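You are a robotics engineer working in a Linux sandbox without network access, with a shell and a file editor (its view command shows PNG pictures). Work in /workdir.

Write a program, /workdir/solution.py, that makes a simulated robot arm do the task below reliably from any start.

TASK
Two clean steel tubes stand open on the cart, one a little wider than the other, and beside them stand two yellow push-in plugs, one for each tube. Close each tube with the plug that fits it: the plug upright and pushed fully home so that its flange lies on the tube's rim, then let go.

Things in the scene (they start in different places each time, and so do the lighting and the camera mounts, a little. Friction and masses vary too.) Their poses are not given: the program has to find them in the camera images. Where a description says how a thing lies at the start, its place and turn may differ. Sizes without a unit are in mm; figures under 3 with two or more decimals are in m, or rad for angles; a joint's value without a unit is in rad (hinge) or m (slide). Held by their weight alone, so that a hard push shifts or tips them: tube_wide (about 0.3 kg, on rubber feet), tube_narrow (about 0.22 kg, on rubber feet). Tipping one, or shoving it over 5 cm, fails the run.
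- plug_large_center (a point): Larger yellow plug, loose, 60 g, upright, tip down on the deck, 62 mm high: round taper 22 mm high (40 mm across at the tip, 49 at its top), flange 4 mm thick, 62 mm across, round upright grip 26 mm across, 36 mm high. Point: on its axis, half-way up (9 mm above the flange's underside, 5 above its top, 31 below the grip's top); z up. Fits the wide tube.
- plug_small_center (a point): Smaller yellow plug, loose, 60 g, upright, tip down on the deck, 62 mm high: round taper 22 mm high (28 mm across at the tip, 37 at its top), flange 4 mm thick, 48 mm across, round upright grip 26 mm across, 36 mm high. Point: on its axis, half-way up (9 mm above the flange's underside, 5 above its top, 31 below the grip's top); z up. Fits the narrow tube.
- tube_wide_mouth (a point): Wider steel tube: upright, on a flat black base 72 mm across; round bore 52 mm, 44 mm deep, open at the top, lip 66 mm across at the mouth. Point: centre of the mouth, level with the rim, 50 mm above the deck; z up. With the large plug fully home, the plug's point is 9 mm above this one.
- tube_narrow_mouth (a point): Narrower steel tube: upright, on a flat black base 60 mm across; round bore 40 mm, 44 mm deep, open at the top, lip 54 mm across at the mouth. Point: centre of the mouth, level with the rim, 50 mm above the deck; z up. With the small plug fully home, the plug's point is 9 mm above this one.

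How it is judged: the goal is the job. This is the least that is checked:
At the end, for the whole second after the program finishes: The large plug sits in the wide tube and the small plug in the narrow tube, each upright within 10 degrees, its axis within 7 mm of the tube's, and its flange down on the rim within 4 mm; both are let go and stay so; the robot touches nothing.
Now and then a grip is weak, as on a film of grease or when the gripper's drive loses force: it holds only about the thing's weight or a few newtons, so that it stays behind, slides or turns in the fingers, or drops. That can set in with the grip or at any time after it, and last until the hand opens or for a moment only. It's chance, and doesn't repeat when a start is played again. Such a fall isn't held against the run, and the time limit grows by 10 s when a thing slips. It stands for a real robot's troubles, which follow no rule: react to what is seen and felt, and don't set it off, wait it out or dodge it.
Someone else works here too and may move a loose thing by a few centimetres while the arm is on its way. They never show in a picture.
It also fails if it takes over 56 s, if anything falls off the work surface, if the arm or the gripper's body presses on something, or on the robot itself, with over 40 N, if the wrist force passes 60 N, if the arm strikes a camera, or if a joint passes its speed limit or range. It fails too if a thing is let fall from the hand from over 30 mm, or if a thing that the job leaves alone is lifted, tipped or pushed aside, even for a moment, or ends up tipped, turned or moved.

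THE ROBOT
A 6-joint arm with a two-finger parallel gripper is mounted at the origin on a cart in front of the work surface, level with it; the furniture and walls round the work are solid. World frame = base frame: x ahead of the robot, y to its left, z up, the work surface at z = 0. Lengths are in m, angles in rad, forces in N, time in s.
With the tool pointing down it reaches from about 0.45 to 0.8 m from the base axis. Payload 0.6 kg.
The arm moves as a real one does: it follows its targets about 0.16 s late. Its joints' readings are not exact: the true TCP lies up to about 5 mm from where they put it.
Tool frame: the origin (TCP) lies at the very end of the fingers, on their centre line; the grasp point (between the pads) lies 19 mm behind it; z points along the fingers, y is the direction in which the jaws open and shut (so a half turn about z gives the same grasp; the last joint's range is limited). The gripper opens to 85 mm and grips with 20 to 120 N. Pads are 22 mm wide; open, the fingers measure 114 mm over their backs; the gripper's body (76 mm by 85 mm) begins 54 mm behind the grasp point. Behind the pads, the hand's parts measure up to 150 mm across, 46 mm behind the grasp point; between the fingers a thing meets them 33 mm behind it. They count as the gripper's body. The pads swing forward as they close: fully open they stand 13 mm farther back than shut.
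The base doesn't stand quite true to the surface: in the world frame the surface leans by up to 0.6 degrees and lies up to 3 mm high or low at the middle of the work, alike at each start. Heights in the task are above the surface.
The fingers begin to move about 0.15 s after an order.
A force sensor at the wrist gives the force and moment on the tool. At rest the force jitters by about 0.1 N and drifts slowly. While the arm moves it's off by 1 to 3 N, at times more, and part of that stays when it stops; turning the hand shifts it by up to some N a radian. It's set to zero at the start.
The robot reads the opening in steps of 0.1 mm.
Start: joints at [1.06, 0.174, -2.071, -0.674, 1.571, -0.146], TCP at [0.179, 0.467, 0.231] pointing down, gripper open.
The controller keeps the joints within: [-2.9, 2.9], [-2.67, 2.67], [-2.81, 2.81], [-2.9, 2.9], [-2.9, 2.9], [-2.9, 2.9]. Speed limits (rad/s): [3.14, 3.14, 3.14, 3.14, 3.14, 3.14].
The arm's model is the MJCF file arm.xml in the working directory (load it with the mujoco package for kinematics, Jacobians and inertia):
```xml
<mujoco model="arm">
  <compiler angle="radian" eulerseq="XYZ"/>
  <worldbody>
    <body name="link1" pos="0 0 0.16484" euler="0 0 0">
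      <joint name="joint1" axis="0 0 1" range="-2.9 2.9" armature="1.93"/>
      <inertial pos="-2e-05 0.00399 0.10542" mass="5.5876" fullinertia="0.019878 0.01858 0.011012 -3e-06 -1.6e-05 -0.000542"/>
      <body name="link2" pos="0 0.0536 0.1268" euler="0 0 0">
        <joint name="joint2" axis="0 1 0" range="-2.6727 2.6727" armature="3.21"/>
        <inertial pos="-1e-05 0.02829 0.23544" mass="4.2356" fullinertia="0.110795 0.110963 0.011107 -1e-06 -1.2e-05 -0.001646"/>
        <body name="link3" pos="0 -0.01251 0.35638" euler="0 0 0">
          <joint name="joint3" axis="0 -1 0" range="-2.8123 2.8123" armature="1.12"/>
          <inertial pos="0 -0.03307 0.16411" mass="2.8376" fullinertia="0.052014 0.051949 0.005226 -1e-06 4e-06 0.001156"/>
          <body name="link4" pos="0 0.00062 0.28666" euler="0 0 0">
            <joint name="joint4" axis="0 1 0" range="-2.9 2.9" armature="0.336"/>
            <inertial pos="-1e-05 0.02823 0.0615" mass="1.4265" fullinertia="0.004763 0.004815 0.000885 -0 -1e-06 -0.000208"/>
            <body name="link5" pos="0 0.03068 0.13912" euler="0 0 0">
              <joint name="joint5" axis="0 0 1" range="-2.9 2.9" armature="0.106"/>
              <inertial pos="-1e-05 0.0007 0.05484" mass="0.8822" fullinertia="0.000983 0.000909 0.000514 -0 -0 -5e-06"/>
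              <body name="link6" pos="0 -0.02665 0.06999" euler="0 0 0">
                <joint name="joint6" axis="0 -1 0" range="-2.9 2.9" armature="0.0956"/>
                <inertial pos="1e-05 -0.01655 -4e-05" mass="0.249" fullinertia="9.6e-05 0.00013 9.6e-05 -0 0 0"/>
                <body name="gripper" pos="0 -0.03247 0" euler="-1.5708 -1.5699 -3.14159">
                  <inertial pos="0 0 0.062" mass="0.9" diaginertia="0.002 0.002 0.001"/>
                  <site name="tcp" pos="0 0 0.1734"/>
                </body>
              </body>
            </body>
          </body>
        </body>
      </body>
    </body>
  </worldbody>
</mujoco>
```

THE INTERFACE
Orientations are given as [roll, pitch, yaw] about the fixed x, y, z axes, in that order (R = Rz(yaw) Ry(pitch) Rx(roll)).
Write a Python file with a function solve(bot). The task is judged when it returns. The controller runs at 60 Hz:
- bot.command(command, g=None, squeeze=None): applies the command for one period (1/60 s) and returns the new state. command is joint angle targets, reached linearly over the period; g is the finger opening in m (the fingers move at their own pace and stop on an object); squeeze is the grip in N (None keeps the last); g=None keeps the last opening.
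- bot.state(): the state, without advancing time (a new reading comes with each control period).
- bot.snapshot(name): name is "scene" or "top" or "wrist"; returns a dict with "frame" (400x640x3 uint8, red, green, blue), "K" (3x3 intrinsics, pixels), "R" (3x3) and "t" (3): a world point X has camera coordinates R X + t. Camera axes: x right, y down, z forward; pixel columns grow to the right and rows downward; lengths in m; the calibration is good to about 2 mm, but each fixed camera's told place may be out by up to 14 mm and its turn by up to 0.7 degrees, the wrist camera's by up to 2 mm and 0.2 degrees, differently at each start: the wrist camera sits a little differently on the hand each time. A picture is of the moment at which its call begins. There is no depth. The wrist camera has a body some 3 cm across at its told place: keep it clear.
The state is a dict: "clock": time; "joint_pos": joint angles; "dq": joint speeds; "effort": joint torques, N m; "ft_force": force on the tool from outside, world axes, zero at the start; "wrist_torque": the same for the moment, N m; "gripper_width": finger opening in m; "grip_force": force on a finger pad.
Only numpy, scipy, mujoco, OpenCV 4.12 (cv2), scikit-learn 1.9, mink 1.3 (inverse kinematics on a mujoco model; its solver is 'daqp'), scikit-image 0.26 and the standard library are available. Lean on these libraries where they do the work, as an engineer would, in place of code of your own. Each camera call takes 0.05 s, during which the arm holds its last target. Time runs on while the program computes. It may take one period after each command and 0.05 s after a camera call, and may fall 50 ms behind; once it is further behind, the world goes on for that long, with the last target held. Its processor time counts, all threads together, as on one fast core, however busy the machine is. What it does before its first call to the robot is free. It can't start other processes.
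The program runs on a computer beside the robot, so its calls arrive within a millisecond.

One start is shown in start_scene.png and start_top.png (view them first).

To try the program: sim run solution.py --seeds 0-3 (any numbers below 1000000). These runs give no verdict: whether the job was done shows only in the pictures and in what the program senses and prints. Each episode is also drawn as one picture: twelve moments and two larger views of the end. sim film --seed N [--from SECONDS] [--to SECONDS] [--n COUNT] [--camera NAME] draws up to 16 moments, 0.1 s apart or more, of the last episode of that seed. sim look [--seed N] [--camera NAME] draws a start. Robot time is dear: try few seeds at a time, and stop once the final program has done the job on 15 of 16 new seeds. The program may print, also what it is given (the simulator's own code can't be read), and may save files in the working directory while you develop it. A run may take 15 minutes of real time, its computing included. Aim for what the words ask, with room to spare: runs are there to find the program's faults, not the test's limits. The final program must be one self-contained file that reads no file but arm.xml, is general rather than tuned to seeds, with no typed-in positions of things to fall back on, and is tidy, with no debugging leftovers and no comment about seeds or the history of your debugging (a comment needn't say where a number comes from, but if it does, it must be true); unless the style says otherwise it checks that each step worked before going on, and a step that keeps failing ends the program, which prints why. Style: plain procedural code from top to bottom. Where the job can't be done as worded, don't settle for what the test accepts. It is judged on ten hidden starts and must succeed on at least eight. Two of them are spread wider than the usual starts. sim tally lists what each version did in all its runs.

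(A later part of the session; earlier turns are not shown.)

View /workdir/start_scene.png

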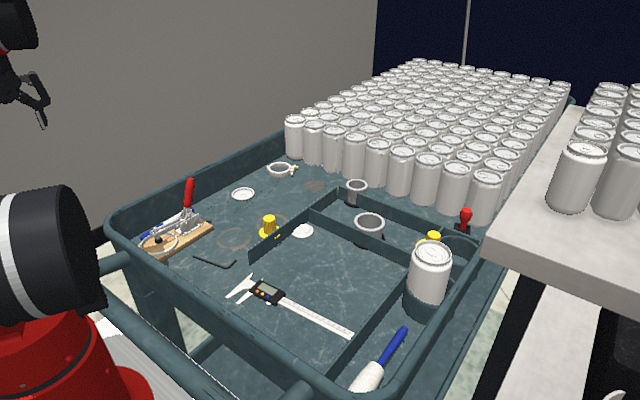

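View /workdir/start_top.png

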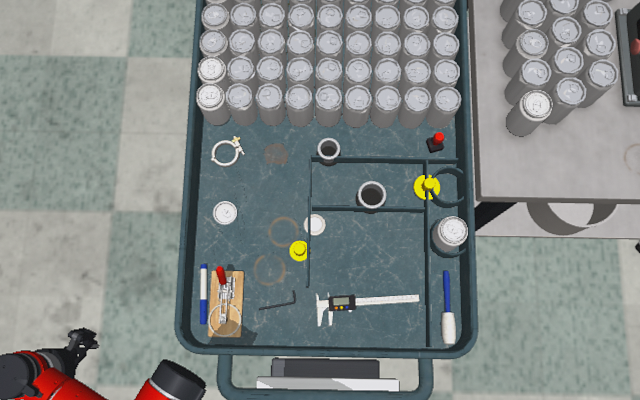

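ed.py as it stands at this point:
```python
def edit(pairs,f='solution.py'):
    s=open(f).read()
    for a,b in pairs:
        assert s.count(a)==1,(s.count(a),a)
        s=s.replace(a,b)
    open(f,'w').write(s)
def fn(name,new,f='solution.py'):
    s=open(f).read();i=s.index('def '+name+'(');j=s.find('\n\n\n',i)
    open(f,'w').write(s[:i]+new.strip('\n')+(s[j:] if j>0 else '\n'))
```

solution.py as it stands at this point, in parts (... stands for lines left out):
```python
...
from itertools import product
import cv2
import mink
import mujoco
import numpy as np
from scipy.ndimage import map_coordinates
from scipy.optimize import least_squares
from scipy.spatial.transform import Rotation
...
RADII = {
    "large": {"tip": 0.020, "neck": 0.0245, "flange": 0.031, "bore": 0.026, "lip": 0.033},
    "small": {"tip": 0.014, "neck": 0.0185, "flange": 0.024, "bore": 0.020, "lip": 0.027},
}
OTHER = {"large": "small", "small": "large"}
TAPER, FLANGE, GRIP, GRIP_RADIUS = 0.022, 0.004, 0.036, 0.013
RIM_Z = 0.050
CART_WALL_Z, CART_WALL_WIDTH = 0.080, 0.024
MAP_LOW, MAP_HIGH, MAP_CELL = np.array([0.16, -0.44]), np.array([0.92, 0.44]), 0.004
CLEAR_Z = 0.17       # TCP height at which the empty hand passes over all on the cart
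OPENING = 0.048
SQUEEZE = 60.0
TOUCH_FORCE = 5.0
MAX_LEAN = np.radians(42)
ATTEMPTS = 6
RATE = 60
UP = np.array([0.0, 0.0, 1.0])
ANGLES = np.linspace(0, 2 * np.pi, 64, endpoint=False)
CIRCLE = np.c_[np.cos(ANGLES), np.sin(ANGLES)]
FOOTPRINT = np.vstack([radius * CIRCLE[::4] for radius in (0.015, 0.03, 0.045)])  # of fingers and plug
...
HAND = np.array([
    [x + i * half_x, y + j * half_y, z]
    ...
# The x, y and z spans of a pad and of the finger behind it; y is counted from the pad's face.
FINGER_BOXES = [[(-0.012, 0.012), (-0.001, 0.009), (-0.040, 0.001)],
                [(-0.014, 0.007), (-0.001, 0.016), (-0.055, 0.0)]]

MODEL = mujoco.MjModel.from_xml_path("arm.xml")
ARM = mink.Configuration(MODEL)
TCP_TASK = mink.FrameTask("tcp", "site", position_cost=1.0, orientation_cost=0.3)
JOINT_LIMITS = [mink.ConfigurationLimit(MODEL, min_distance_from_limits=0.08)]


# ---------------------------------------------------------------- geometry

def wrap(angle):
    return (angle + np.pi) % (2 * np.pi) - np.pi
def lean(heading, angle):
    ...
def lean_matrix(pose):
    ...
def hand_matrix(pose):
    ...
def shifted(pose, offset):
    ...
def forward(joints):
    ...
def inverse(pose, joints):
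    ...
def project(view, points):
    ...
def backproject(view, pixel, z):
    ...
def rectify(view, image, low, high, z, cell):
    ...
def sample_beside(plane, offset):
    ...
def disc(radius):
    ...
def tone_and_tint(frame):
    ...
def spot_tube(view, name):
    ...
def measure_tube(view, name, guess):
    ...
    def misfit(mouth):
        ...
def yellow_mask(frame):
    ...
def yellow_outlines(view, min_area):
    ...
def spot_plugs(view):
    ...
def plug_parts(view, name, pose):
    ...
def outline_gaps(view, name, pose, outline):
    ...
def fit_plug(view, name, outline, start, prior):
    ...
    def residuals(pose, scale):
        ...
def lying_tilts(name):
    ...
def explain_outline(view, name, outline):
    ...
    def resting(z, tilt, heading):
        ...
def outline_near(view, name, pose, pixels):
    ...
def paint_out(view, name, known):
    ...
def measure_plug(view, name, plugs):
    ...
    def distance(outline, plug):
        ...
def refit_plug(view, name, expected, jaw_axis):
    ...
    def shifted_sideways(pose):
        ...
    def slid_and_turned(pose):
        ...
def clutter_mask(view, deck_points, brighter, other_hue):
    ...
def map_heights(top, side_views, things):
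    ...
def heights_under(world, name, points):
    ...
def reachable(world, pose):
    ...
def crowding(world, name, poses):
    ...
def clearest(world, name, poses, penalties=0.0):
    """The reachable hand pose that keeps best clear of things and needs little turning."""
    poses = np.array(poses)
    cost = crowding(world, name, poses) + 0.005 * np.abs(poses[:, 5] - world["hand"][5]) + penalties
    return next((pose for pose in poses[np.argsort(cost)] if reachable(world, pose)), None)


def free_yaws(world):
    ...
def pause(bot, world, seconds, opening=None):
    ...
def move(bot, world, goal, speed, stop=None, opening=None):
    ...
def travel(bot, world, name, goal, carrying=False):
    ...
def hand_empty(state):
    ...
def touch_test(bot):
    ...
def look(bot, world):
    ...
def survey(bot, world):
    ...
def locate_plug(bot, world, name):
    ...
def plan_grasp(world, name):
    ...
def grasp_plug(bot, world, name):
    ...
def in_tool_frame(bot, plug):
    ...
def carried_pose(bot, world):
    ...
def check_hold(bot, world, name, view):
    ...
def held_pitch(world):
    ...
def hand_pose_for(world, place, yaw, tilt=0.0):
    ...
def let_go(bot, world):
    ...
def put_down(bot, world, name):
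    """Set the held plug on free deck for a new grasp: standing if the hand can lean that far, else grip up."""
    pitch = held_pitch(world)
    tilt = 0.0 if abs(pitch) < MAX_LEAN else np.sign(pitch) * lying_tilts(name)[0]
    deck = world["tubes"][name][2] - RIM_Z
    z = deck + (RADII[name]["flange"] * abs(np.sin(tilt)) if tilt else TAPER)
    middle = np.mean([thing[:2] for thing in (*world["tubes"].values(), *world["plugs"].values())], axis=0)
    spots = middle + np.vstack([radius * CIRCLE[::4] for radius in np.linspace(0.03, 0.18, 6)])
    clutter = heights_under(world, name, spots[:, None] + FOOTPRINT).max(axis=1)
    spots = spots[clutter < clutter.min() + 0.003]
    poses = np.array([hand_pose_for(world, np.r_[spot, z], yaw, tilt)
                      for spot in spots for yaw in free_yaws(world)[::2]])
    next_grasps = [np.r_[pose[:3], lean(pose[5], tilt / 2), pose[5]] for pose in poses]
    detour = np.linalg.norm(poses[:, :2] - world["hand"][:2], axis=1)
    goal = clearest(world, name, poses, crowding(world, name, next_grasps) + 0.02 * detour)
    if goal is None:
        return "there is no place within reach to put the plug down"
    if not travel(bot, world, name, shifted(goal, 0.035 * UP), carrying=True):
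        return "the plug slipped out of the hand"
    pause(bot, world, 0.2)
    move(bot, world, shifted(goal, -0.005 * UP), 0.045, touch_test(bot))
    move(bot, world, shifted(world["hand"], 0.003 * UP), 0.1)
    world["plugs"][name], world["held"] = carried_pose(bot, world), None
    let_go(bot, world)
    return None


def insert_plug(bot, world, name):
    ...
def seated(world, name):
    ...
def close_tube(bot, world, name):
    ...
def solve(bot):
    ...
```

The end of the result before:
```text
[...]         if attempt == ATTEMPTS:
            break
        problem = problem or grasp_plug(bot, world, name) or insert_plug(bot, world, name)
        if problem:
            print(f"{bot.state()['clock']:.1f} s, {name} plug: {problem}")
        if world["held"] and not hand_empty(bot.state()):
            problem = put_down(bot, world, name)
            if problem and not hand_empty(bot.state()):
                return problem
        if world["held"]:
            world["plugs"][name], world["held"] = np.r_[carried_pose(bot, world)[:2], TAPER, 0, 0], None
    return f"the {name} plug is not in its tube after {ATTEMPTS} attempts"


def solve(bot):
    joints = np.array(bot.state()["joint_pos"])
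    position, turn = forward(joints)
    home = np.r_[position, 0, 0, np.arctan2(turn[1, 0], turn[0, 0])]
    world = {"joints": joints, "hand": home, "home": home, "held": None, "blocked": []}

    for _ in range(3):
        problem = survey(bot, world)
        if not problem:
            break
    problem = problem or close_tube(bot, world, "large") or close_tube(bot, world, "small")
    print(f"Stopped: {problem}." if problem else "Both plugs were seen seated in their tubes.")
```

```bash
cd /workdir; cat > t4.py <<'E'
from solution import *
np.set_printoptions(precision=3,suppress=True,linewidth=200)
q0=np.array([1.06,.174,-2.071,-.674,1.571,-.146]);p,R=forward(q0);h=np.r_[p,0,0,1.2]
for g in [[.5394,-.1064,.0225,.2149,-.7008,.2976],[.524,-.11,.04,.2149,-.7008,.2976],[.4519,.0861,.009,.1123,-.3489,.3113],[.4781,-.0767,.056,-.6078,-.4097,2.16],[.4827,-.0763,.02,-.701,-.2143,1.87]]+[[x,y,.028,0,0,1.2] for x,y in[(.34,0),(.38,0),(.41,.09),(.5,0),(.72,.2)]]:
    q=q0
    for s in np.linspace(h,g,40):q=inverse(s,q)
    ARM.update(q);print(g,q,ARM.data.xpos[3:7].ravel())
E
python t4.py; sim film --seed 18 --from 33.9 --to 34.25 --n 2 --camera scene; cp $(ls -t pics/* | head -1) m.png
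```

View /workdir/m.png

```text
[0.5394, -0.1064, 0.0225, 0.2149, -0.7008, 0.2976] [-0.545  1.409 -2.157 -2.536  2.094 -0.695] [ 0.322 -0.147  0.349  0.221 -0.085  0.088  0.339 -0.121  0.159  0.408 -0.147  0.175]
[0.524, -0.11, 0.04, 0.2149, -0.7008, 0.2976] [-0.572  1.369 -2.244 -2.568  2.108 -0.723] [ 0.316 -0.155  0.363  0.207 -0.083  0.108  0.324 -0.123  0.178  0.392 -0.15   0.193]
[0.4519, 0.0861, 0.009, 0.1123, -0.3489, 0.3113] [-0.032  1.303 -2.473 -2.552  1.692 -0.323] [0.345 0.03  0.386 0.175 0.036 0.155 0.307 0.063 0.202 0.382 0.063 0.201]
[0.4781, -0.0767, 0.056, -0.6078, -0.4097, 2.16] [-0.052  1.324 -2.334 -2.583  1.007 -2.359] [0.347 0.023 0.379 0.206 0.031 0.129 0.33  0.055 0.195 0.401 0.038 0.209]
[0.4827, -0.0763, 0.02, -0.701, -0.2143, 1.87] [ 0.     1.24  -2.266 -2.192  0.876 -1.964] [0.337 0.041 0.407 0.235 0.042 0.14  0.37  0.072 0.175 0.442 0.055 0.173]
[0.34, 0, 0.028, 0, 0, 1.2] [-0.201  0.872 -2.732 -2.003  1.563 -1.402] [ 0.276 -0.014  0.521  0.15   0.012  0.264  0.293  0.014  0.26   0.36   0.     0.231]
[0.38, 0, 0.028, 0, 0, 1.2] [-0.192  0.845 -2.663 -1.937  1.571 -1.393] [ 0.27  -0.01   0.528  0.169  0.01   0.261  0.311  0.013  0.261  0.38   0.     0.234]
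[0.41, 0.09, 0.028, 0, 0, 1.2] [ 0.043  0.788 -2.523 -1.74   1.571 -1.158] [0.251 0.052 0.543 0.202 0.05  0.261 0.34  0.087 0.261 0.41  0.09  0.234]
[0.5, 0, 0.028, 0, 0, 1.2] [-0.145  0.78  -2.239 -1.448  1.571 -1.346] [ 0.254  0.004  0.545  0.289 -0.     0.261  0.431  0.01   0.261  0.5    0.     0.234]
[0.72, 0.2, 0.028, 0, 0, 1.2] [ 0.174  1.111 -1.181 -0.721  1.571 -1.027] [0.307 0.096 0.45  0.519 0.134 0.261 0.651 0.188 0.261 0.72  0.2   0.234]
picture: /workdir/pics/part_3_18.png
```

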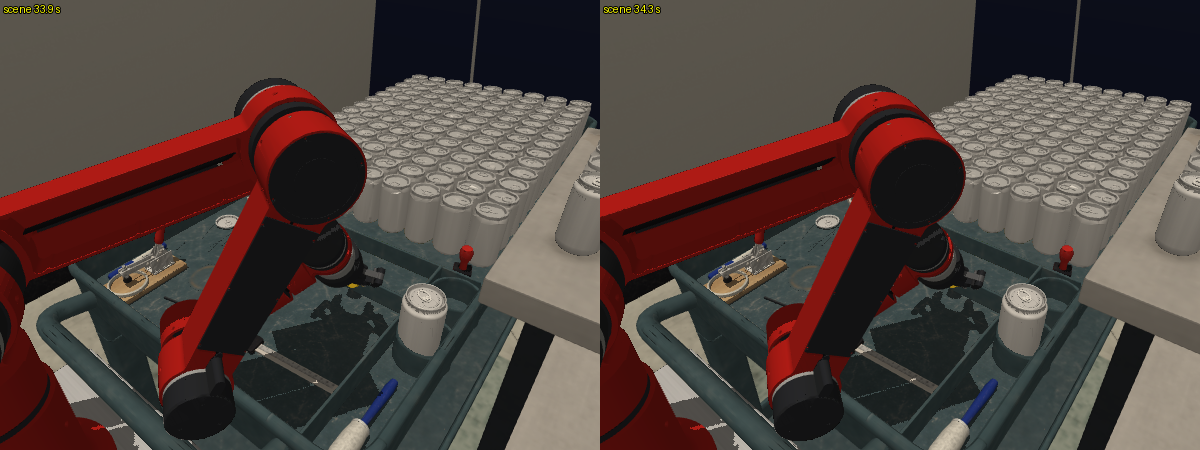

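```bash
cd /workdir; python - <<'E'
from ed import *
fn('reachable','''
def reachable(world, name, pose):
    """Whether the arm gets to a pose, away from its singularities and with its low joints clear of things."""
    joints = world["joints"]
    for step in np.linspace(world["hand"], pose, 10)[1:]:
        joints = inverse(step, joints)
    position, turn = forward(joints)
    housings = np.array([ARM.data.xanchor[joint] + along * ARM.data.xaxis[joint]
                         for joint, along in [(3, -0.08), (3, 0), (3, 0.08), (4, 0), (5, 0)]])
    below = heights_under(world, name, housings[:, None, :2] + FOOTPRINT).max(axis=1)
    return (np.linalg.norm(position - pose[:3]) < 0.001 and np.abs(turn - hand_matrix(pose)).max() < 0.01
            and joints[2] < -0.35 and np.sin(joints[4]) > 0.4 and np.all(housings[:, 2] > below + 0.07))
''')
edit([('if reachable(world, pose)','if reachable(world, name, pose)'),('min_distance_from_limits=0.08','min_distance_from_limits=0.06'),
('''    next_grasps = [np.r_[pose[:3], lean(pose[5], tilt / 2), pose[5]] for pose in poses]
''','''    next_grasps = np.array([np.r_[pose[:3], lean(pose[5], tilt / 2), pose[5]] for pose in poses])
    leaning_back = np.maximum(-next_grasps[:, 4], 0)  # this would bring the forearm down to the cart
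'''),
('next_grasps) + 0.02 * detour','next_grasps) + 0.1 * leaning_back + 0.02 * detour')])
E
python - <<'E'
from solution import *
import pickle
B=pickle.load(open('d/L7086210618.pkl','rb'))[1][0];th=B[0][2]
q0=np.array([1.06,.174,-2.071,-.674,1.571,-.146])
w=dict(joints=q0,hand=np.r_[forward(q0)[0],0,0,1.2],heights=B[1],tubes=dict(zip(RADII,th[:2])),plugs=dict(zip(RADII,th[2:])))
print('crash pose',reachable(w,'small',np.array([.5394,-.1064,.0225,.2149,-.7008,.2976])))
for x in(.37,.4,.5,.6,.7,.74):print(x,[int(reachable(w,'small',np.array([x,y,.028,0,0,1.2]))) for y in(-.25,-.1,0,.1,.26)])
E
mk(){ (cat solution.py log_tail.py; echo "WHICH='$1';TILT=$2"; cat drop_tail.py) > drop.py; }
mk small 0.7;  sim run drop.py --seeds 18 > o.txt; awk '/^seed/{p=0;print} /peaks/{print} /DROP|Traceback/{p=1} p' o.txt | grep -v -e drawn -e refit; sim run solution.py --seeds 100-107 | tee f1.txt
```

```text
crash pose False
0.37 [1, 1, 1, 1, 1]
0.4 [1, 1, 1, 1, 1]
0.5 [1, 1, 1, 1, 1]
0.6 [1, 1, 1, 1, 1]
0.7 [1, 1, 1, 1, 1]
0.74 [1, 1, 1, 1, 1]
seed 18: ran (42.52 s, 1.13 s of it while the program computed)
  peaks (forces smoothed over 0.04 s; joint_speed as a share of its limit): {'wrist_N': 11.2, 'joint_speed': 0.76}; upsets: ['plug_large was moved 35 mm at 2.2 s']
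    DROP
    18.8 s, small plug: the plug slipped in the hand
    20.0 measure_plug [ 0.4901  0.0676  0.0203  1.096  -0.3285]
    20.0 clearest [ 0.477   0.0484  0.0229  0.1755 -0.0526  1.2796]
    21.4 measure_plug [ 0.4894  0.067   0.0213  1.097  -0.325 ]
    23.6 s, small plug: the plug lies across the fingers
    23.6 clearest [ 0.5619 -0.0995  0.0243  0.1769  0.0474  1.8326]
    29.6 measure_plug [ 0.5632 -0.076   0.0219  1.1203  0.2315]
    29.6 clearest [ 0.5663 -0.0908  0.0232  0.7179  0.1484  1.7746]
    31.4 measure_plug [ 0.5624 -0.0765  0.0173  1.1207  0.226 ]
    33.5 clearest [ 0.5673  0.1606  0.0632 -0.4017 -0.083   1.7746]
    36.4 check_hold True (array([0.0103, 0.0001, 0.011 ]), array([-0.3986,  0.0004, -0.9171])) 0.024336 59
    36.4 measure_tube [0.5658 0.1693 0.0483]
    37.2 check_hold True (array([0.0105, 0.0002, 0.0108]), array([-0.399 ,  0.0007, -0.9169])) 0.024336 59
    41.2 measure_plug [ 0.5682  0.169   0.0474 -0.0002 -0.0011]
    Both plugs were seen seated in their tubes.
    LOG d/L7384490305.pkl
seed 100: ran (24.78 s, 0.25 s of it while the program computed)
  peaks (forces smoothed over 0.04 s; joint_speed as a share of its limit): {'wrist_N': 16.06, 'joint_speed': 0.33}
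  printed:
    Both plugs were seen seated in their tubes.
seed 101: ran (27.71 s, 0.74 s of it while the program computed)
  peaks (forces smoothed over 0.04 s; joint_speed as a share of its limit): {'wrist_N': 16.11, 'joint_speed': 0.37}
  printed:
    Both plugs were seen seated in their tubes.
seed 102: ran (26.23 s, 0.67 s of it while the program computed)
  peaks (forces smoothed over 0.04 s; joint_speed as a share of its limit): {'wrist_N': 17.18, 'joint_speed': 0.47}; upsets: ['plug_large was moved 26 mm at 1.5 s']
  printed:
    Both plugs were seen seated in their tubes.
seed 103: ran (26.77 s, 1.06 s of it while the program computed)
  peaks (forces smoothed over 0.04 s; joint_speed as a share of its limit): {'wrist_N': 13.12, 'joint_speed': 0.34}; upsets: ['plug_large was moved 18 mm at 1.4 s']
  printed:
    Both plugs were seen seated in their tubes.
seed 104: ran (26.97 s, 1.05 s of it while the program computed)
  peaks (forces smoothed over 0.04 s; joint_speed as a share of its limit): {'wrist_N': 12.24, 'joint_speed': 0.37}
  printed:
    Both plugs were seen seated in their tubes.
seed 105: ran (30.17 s, 0.7 s of it while the program computed)
  peaks (forces smoothed over 0.04 s; joint_speed as a share of its limit): {'wrist_N': 10.38, 'joint_speed': 0.45}; upsets: ['plug_large was moved 29 mm at 3.2 s']
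  printed:
    Both plugs were seen seated in their tubes.
seed 106: ran (29.25 s, 0.67 s of it while the program computed)
  peaks (forces smoothed over 0.04 s; joint_speed as a share of its limit): {'wrist_N': 11.84, 'joint_speed': 0.5}
  printed:
    Both plugs were seen seated in their tubes.
seed 107: ran (25.9 s, 0.72 s of it while the program computed)
  peaks (forces smoothed over 0.04 s; joint_speed as a share of its limit): {'wrist_N': 14.25, 'joint_speed': 0.34}
  printed:
    Both plugs were seen seated in their tubes.
seed 100 drawn, picture: /workdir/pics/film_42_100.png
seed 101 drawn, picture: /workdir/pics/film_42_101.png
seed 102 drawn, picture: /workdir/pics/film_42_102.png
seed 103 drawn, picture: /workdir/pics/film_42_103.png
seed 104 drawn, picture: /workdir/pics/film_42_104.png
seed 105 drawn, picture: /workdir/pics/film_42_105.png
seed 106 drawn, picture: /workdir/pics/film_42_106.png
seed 107 drawn, picture: /workdir/pics/film_42_107.png
8 run
```

```bash
cd /workdir; sim run solution.py --seeds 108-115 | tee f2.txt | grep -v drawn; python -c "
import cv2;print(cv2.imread('pics/film_42_100.png').shape)"
```

View /workdir/pics/film_42_100.png

```text
seed 108: ran (27.53 s, 0.47 s of it while the program computed)
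  peaks (forces smoothed over 0.04 s; joint_speed as a share of its limit): {'wrist_N': 14.58, 'joint_speed': 0.49}; upsets: ['plug_large was moved 27 mm at 1.3 s']
  printed:
    Both plugs were seen seated in their tubes.
seed 109: ran (30.2 s, 0.7 s of it while the program computed)
  peaks (forces smoothed over 0.04 s; joint_speed as a share of its limit): {'wrist_N': 13.02, 'joint_speed': 0.44}
  printed:
    Both plugs were seen seated in their tubes.
seed 110: ran (30.62 s, 0.93 s of it while the program computed)
  peaks (forces smoothed over 0.04 s; joint_speed as a share of its limit): {'wrist_N': 13.86, 'joint_speed': 0.46}
  printed:
    18.6 s, small plug: the plug slipped in the hand
    Both plugs were seen seated in their tubes.
seed 111: ran (28.94 s, 0.62 s of it while the program computed)
  peaks (forces smoothed over 0.04 s; joint_speed as a share of its limit): {'wrist_N': 13.14, 'joint_speed': 0.47}
  printed:
    Both plugs were seen seated in their tubes.
seed 112: ran (28.13 s, 1.03 s of it while the program computed)
  peaks (forces smoothed over 0.04 s; joint_speed as a share of its limit): {'wrist_N': 10.44, 'joint_speed': 0.48}
  printed:
    Both plugs were seen seated in their tubes.
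seed 113: ran (25.13 s, 0.67 s of it while the program computed)
  peaks (forces smoothed over 0.04 s; joint_speed as a share of its limit): {'wrist_N': 20.09, 'joint_speed': 0.34}
  printed:
    Both plugs were seen seated in their tubes.
seed 114: ran (36.85 s, 0.73 s of it while the program computed)
  peaks (forces smoothed over 0.04 s; joint_speed as a share of its limit): {'wrist_N': 13.38, 'joint_speed': 0.48}
  printed:
    7.5 s, large plug: the plug slipped in the hand
    23.6 s, small plug: the plug slipped in the hand
    Both plugs were seen seated in their tubes.
seed 115: ran (27.46 s, 0.28 s of it while the program computed)
  peaks (forces smoothed over 0.04 s; joint_speed as a share of its limit): {'wrist_N': 15.66, 'joint_speed': 0.5}
  printed:
    Both plugs were seen seated in their tubes.
8 run
(1125, 1200, 3)
```

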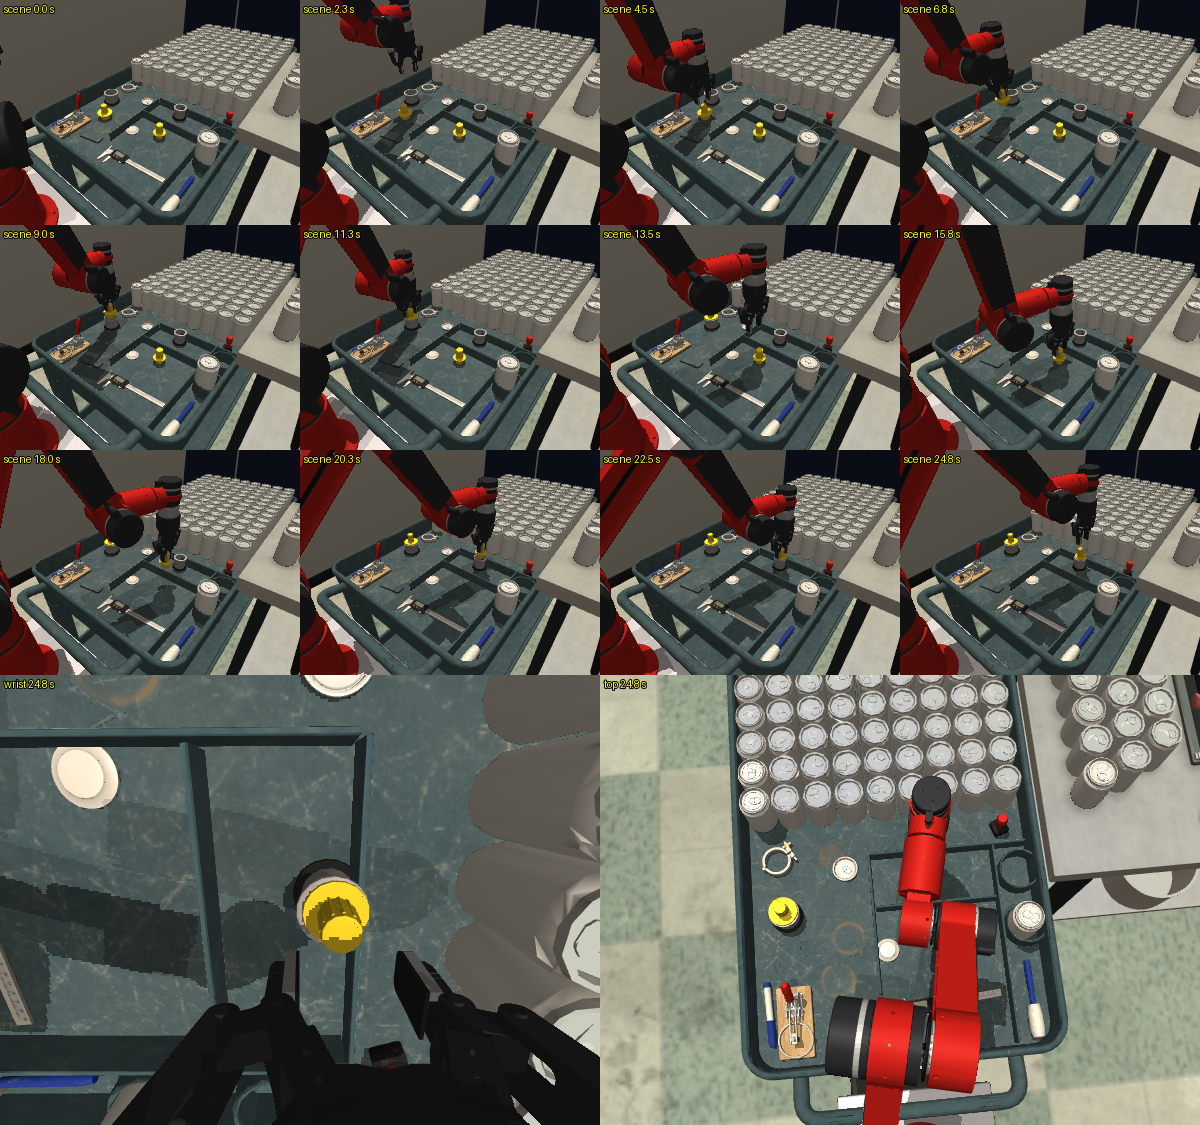

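```bash
cd /workdir; for a in "110 17.6 19.4" "114 6.5 8.3" "114 22.6 24.4"; do set -- $a; sim film --seed $1 --from $2 --to $3 --n 2 --camera wrist; done > s.txt; python - <<'E'
import cv2,numpy as np,glob,re
I=[]
for s in range(100,116):
    i=cv2.imread(glob.glob(f'pics/film_*_{s}.png')[0])
    t=np.hstack([cv2.resize(i[490:640,970:1140],(272,240),interpolation=cv2.INTER_CUBIC),i[790:1030,255:415],cv2.resize(i[790:1060,740:1050],(275,240))]);cv2.putText(t,str(s),(3,18),0,.6,(255,0,255),2);I.append(t)
I+=[0*I[0]]*2
cv2.imwrite('m.png',np.vstack([np.hstack(I[k:k+3]) for k in range(0,18,3)]))
cv2.imwrite('m2.png',cv2.resize(np.vstack([cv2.imread(f) for f in re.findall('picture: (.*)',open('s.txt').read())]),None,fx=.6,fy=.6))
E
sim tally | tail -25; grep -n -i -E "seed|pickle|open\(|debug" solution.py; wc -l solution.py
```

View /workdir/m.png

View /workdir/m2.png

```text
versions 1-4: 9 runs
version 5, dev.py: 9 runs, on seeds 4-12; peak wrist force 20 N, highest fall 0 mm, largest shift of a thing to be left alone 0 mm
version 6, drop.py: 2 runs, on seeds 13-14; peak wrist force 20 N, highest fall 128 mm, largest shift of a thing to be left alone 0 mm
version 7, drop.py: 2 runs, on seeds 15-16; peak wrist force 11 N, highest fall 56 mm, largest shift of a thing to be left alone 0 mm
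version 8, drop.py: 2 runs, on seeds 13-14; peak wrist force 20 N, highest fall 126 mm, largest shift of a thing to be left alone 0 mm
version 9, drop.py: 1 runs, on seeds 16; peak wrist force 11 N, highest fall 62 mm, largest shift of a thing to be left alone 0 mm
version 10, drop.py: 1 runs, on seeds 17; peak wrist force 11 N, highest fall 0 mm, largest shift of a thing to be left alone 0 mm
version 11, drop.py: 1 runs, on seeds 13; peak wrist force 13 N, highest fall 98 mm, largest shift of a thing to be left alone 0 mm
version 12, drop.py: 3 runs, on seeds 18-20; peak wrist force 24 N, highest fall 70 mm, largest shift of a thing to be left alone 0 mm
version 13, drop.py: 1 runs, on seeds 23; peak wrist force 12 N, highest fall 88 mm, largest shift of a thing to be left alone 0 mm
version 14, drop.py: 2 runs, on seeds 18-19; peak wrist force 18 N, highest fall 56 mm, largest shift of a thing to be left alone 0 mm
version 15, drop.py: 1 runs, on seeds 18; peak wrist force 11 N, highest fall 65 mm, largest shift of a thing to be left alone 0 mm
version 16, solution.py as it stands: 16 runs, on seeds 100-115; peak wrist force 20 N, highest fall 0 mm, largest shift of a thing to be left alone 0 mm
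769 solution.py
```

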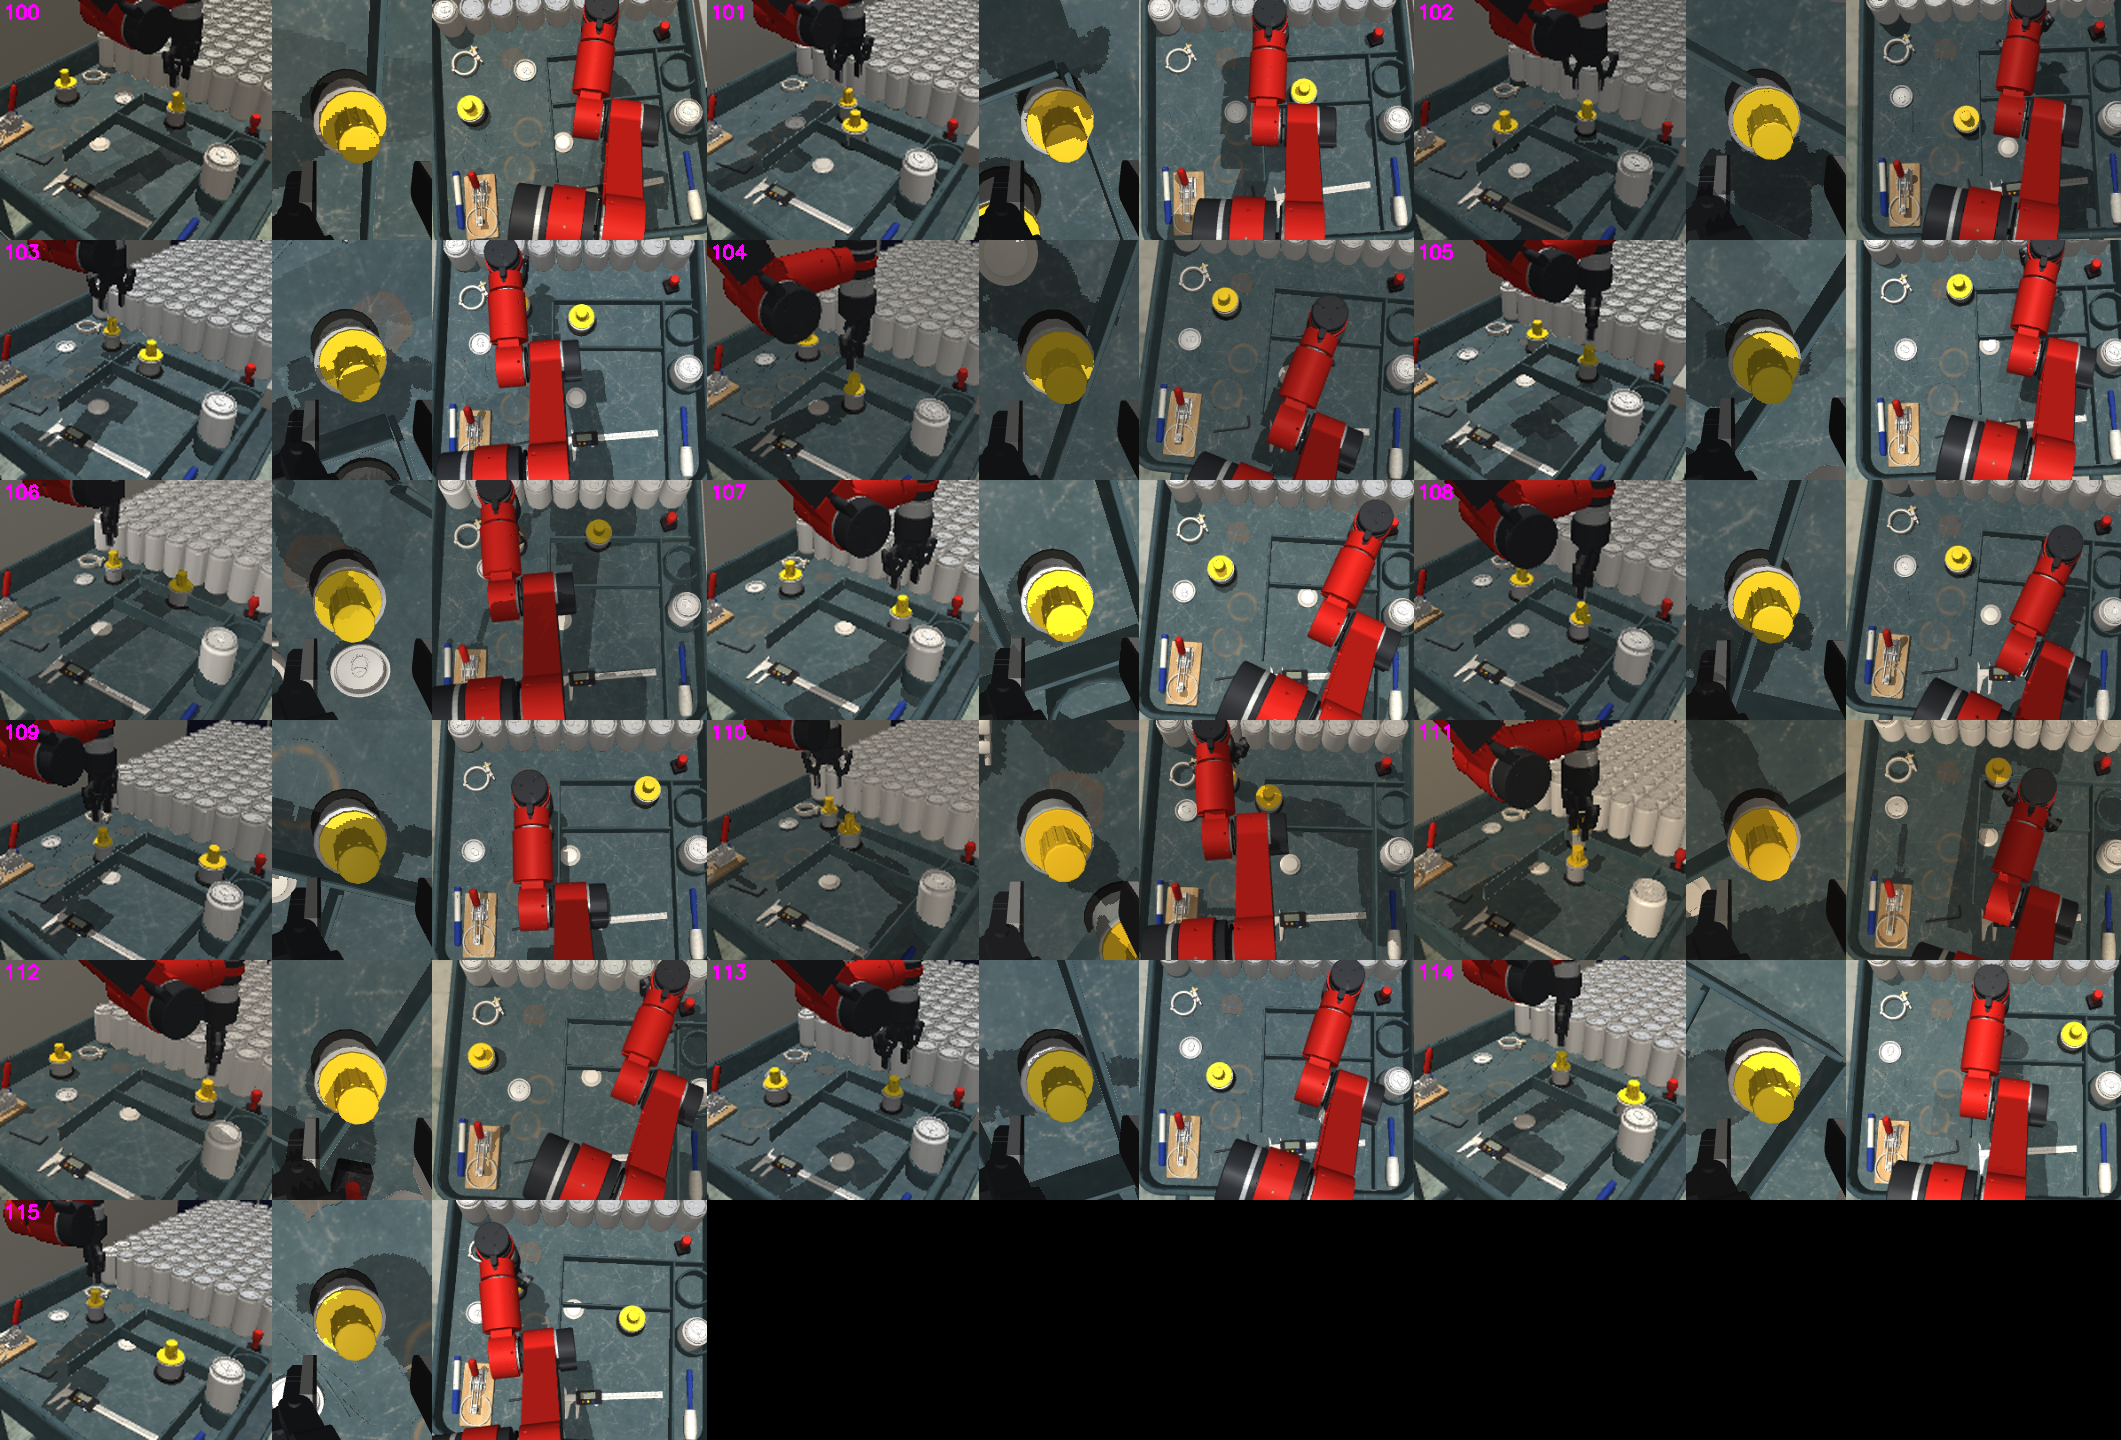

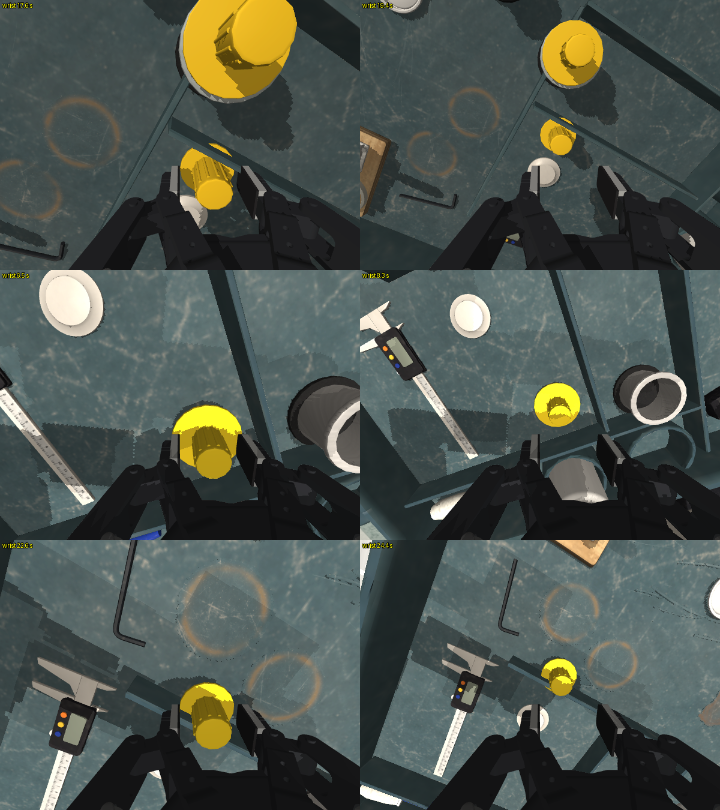

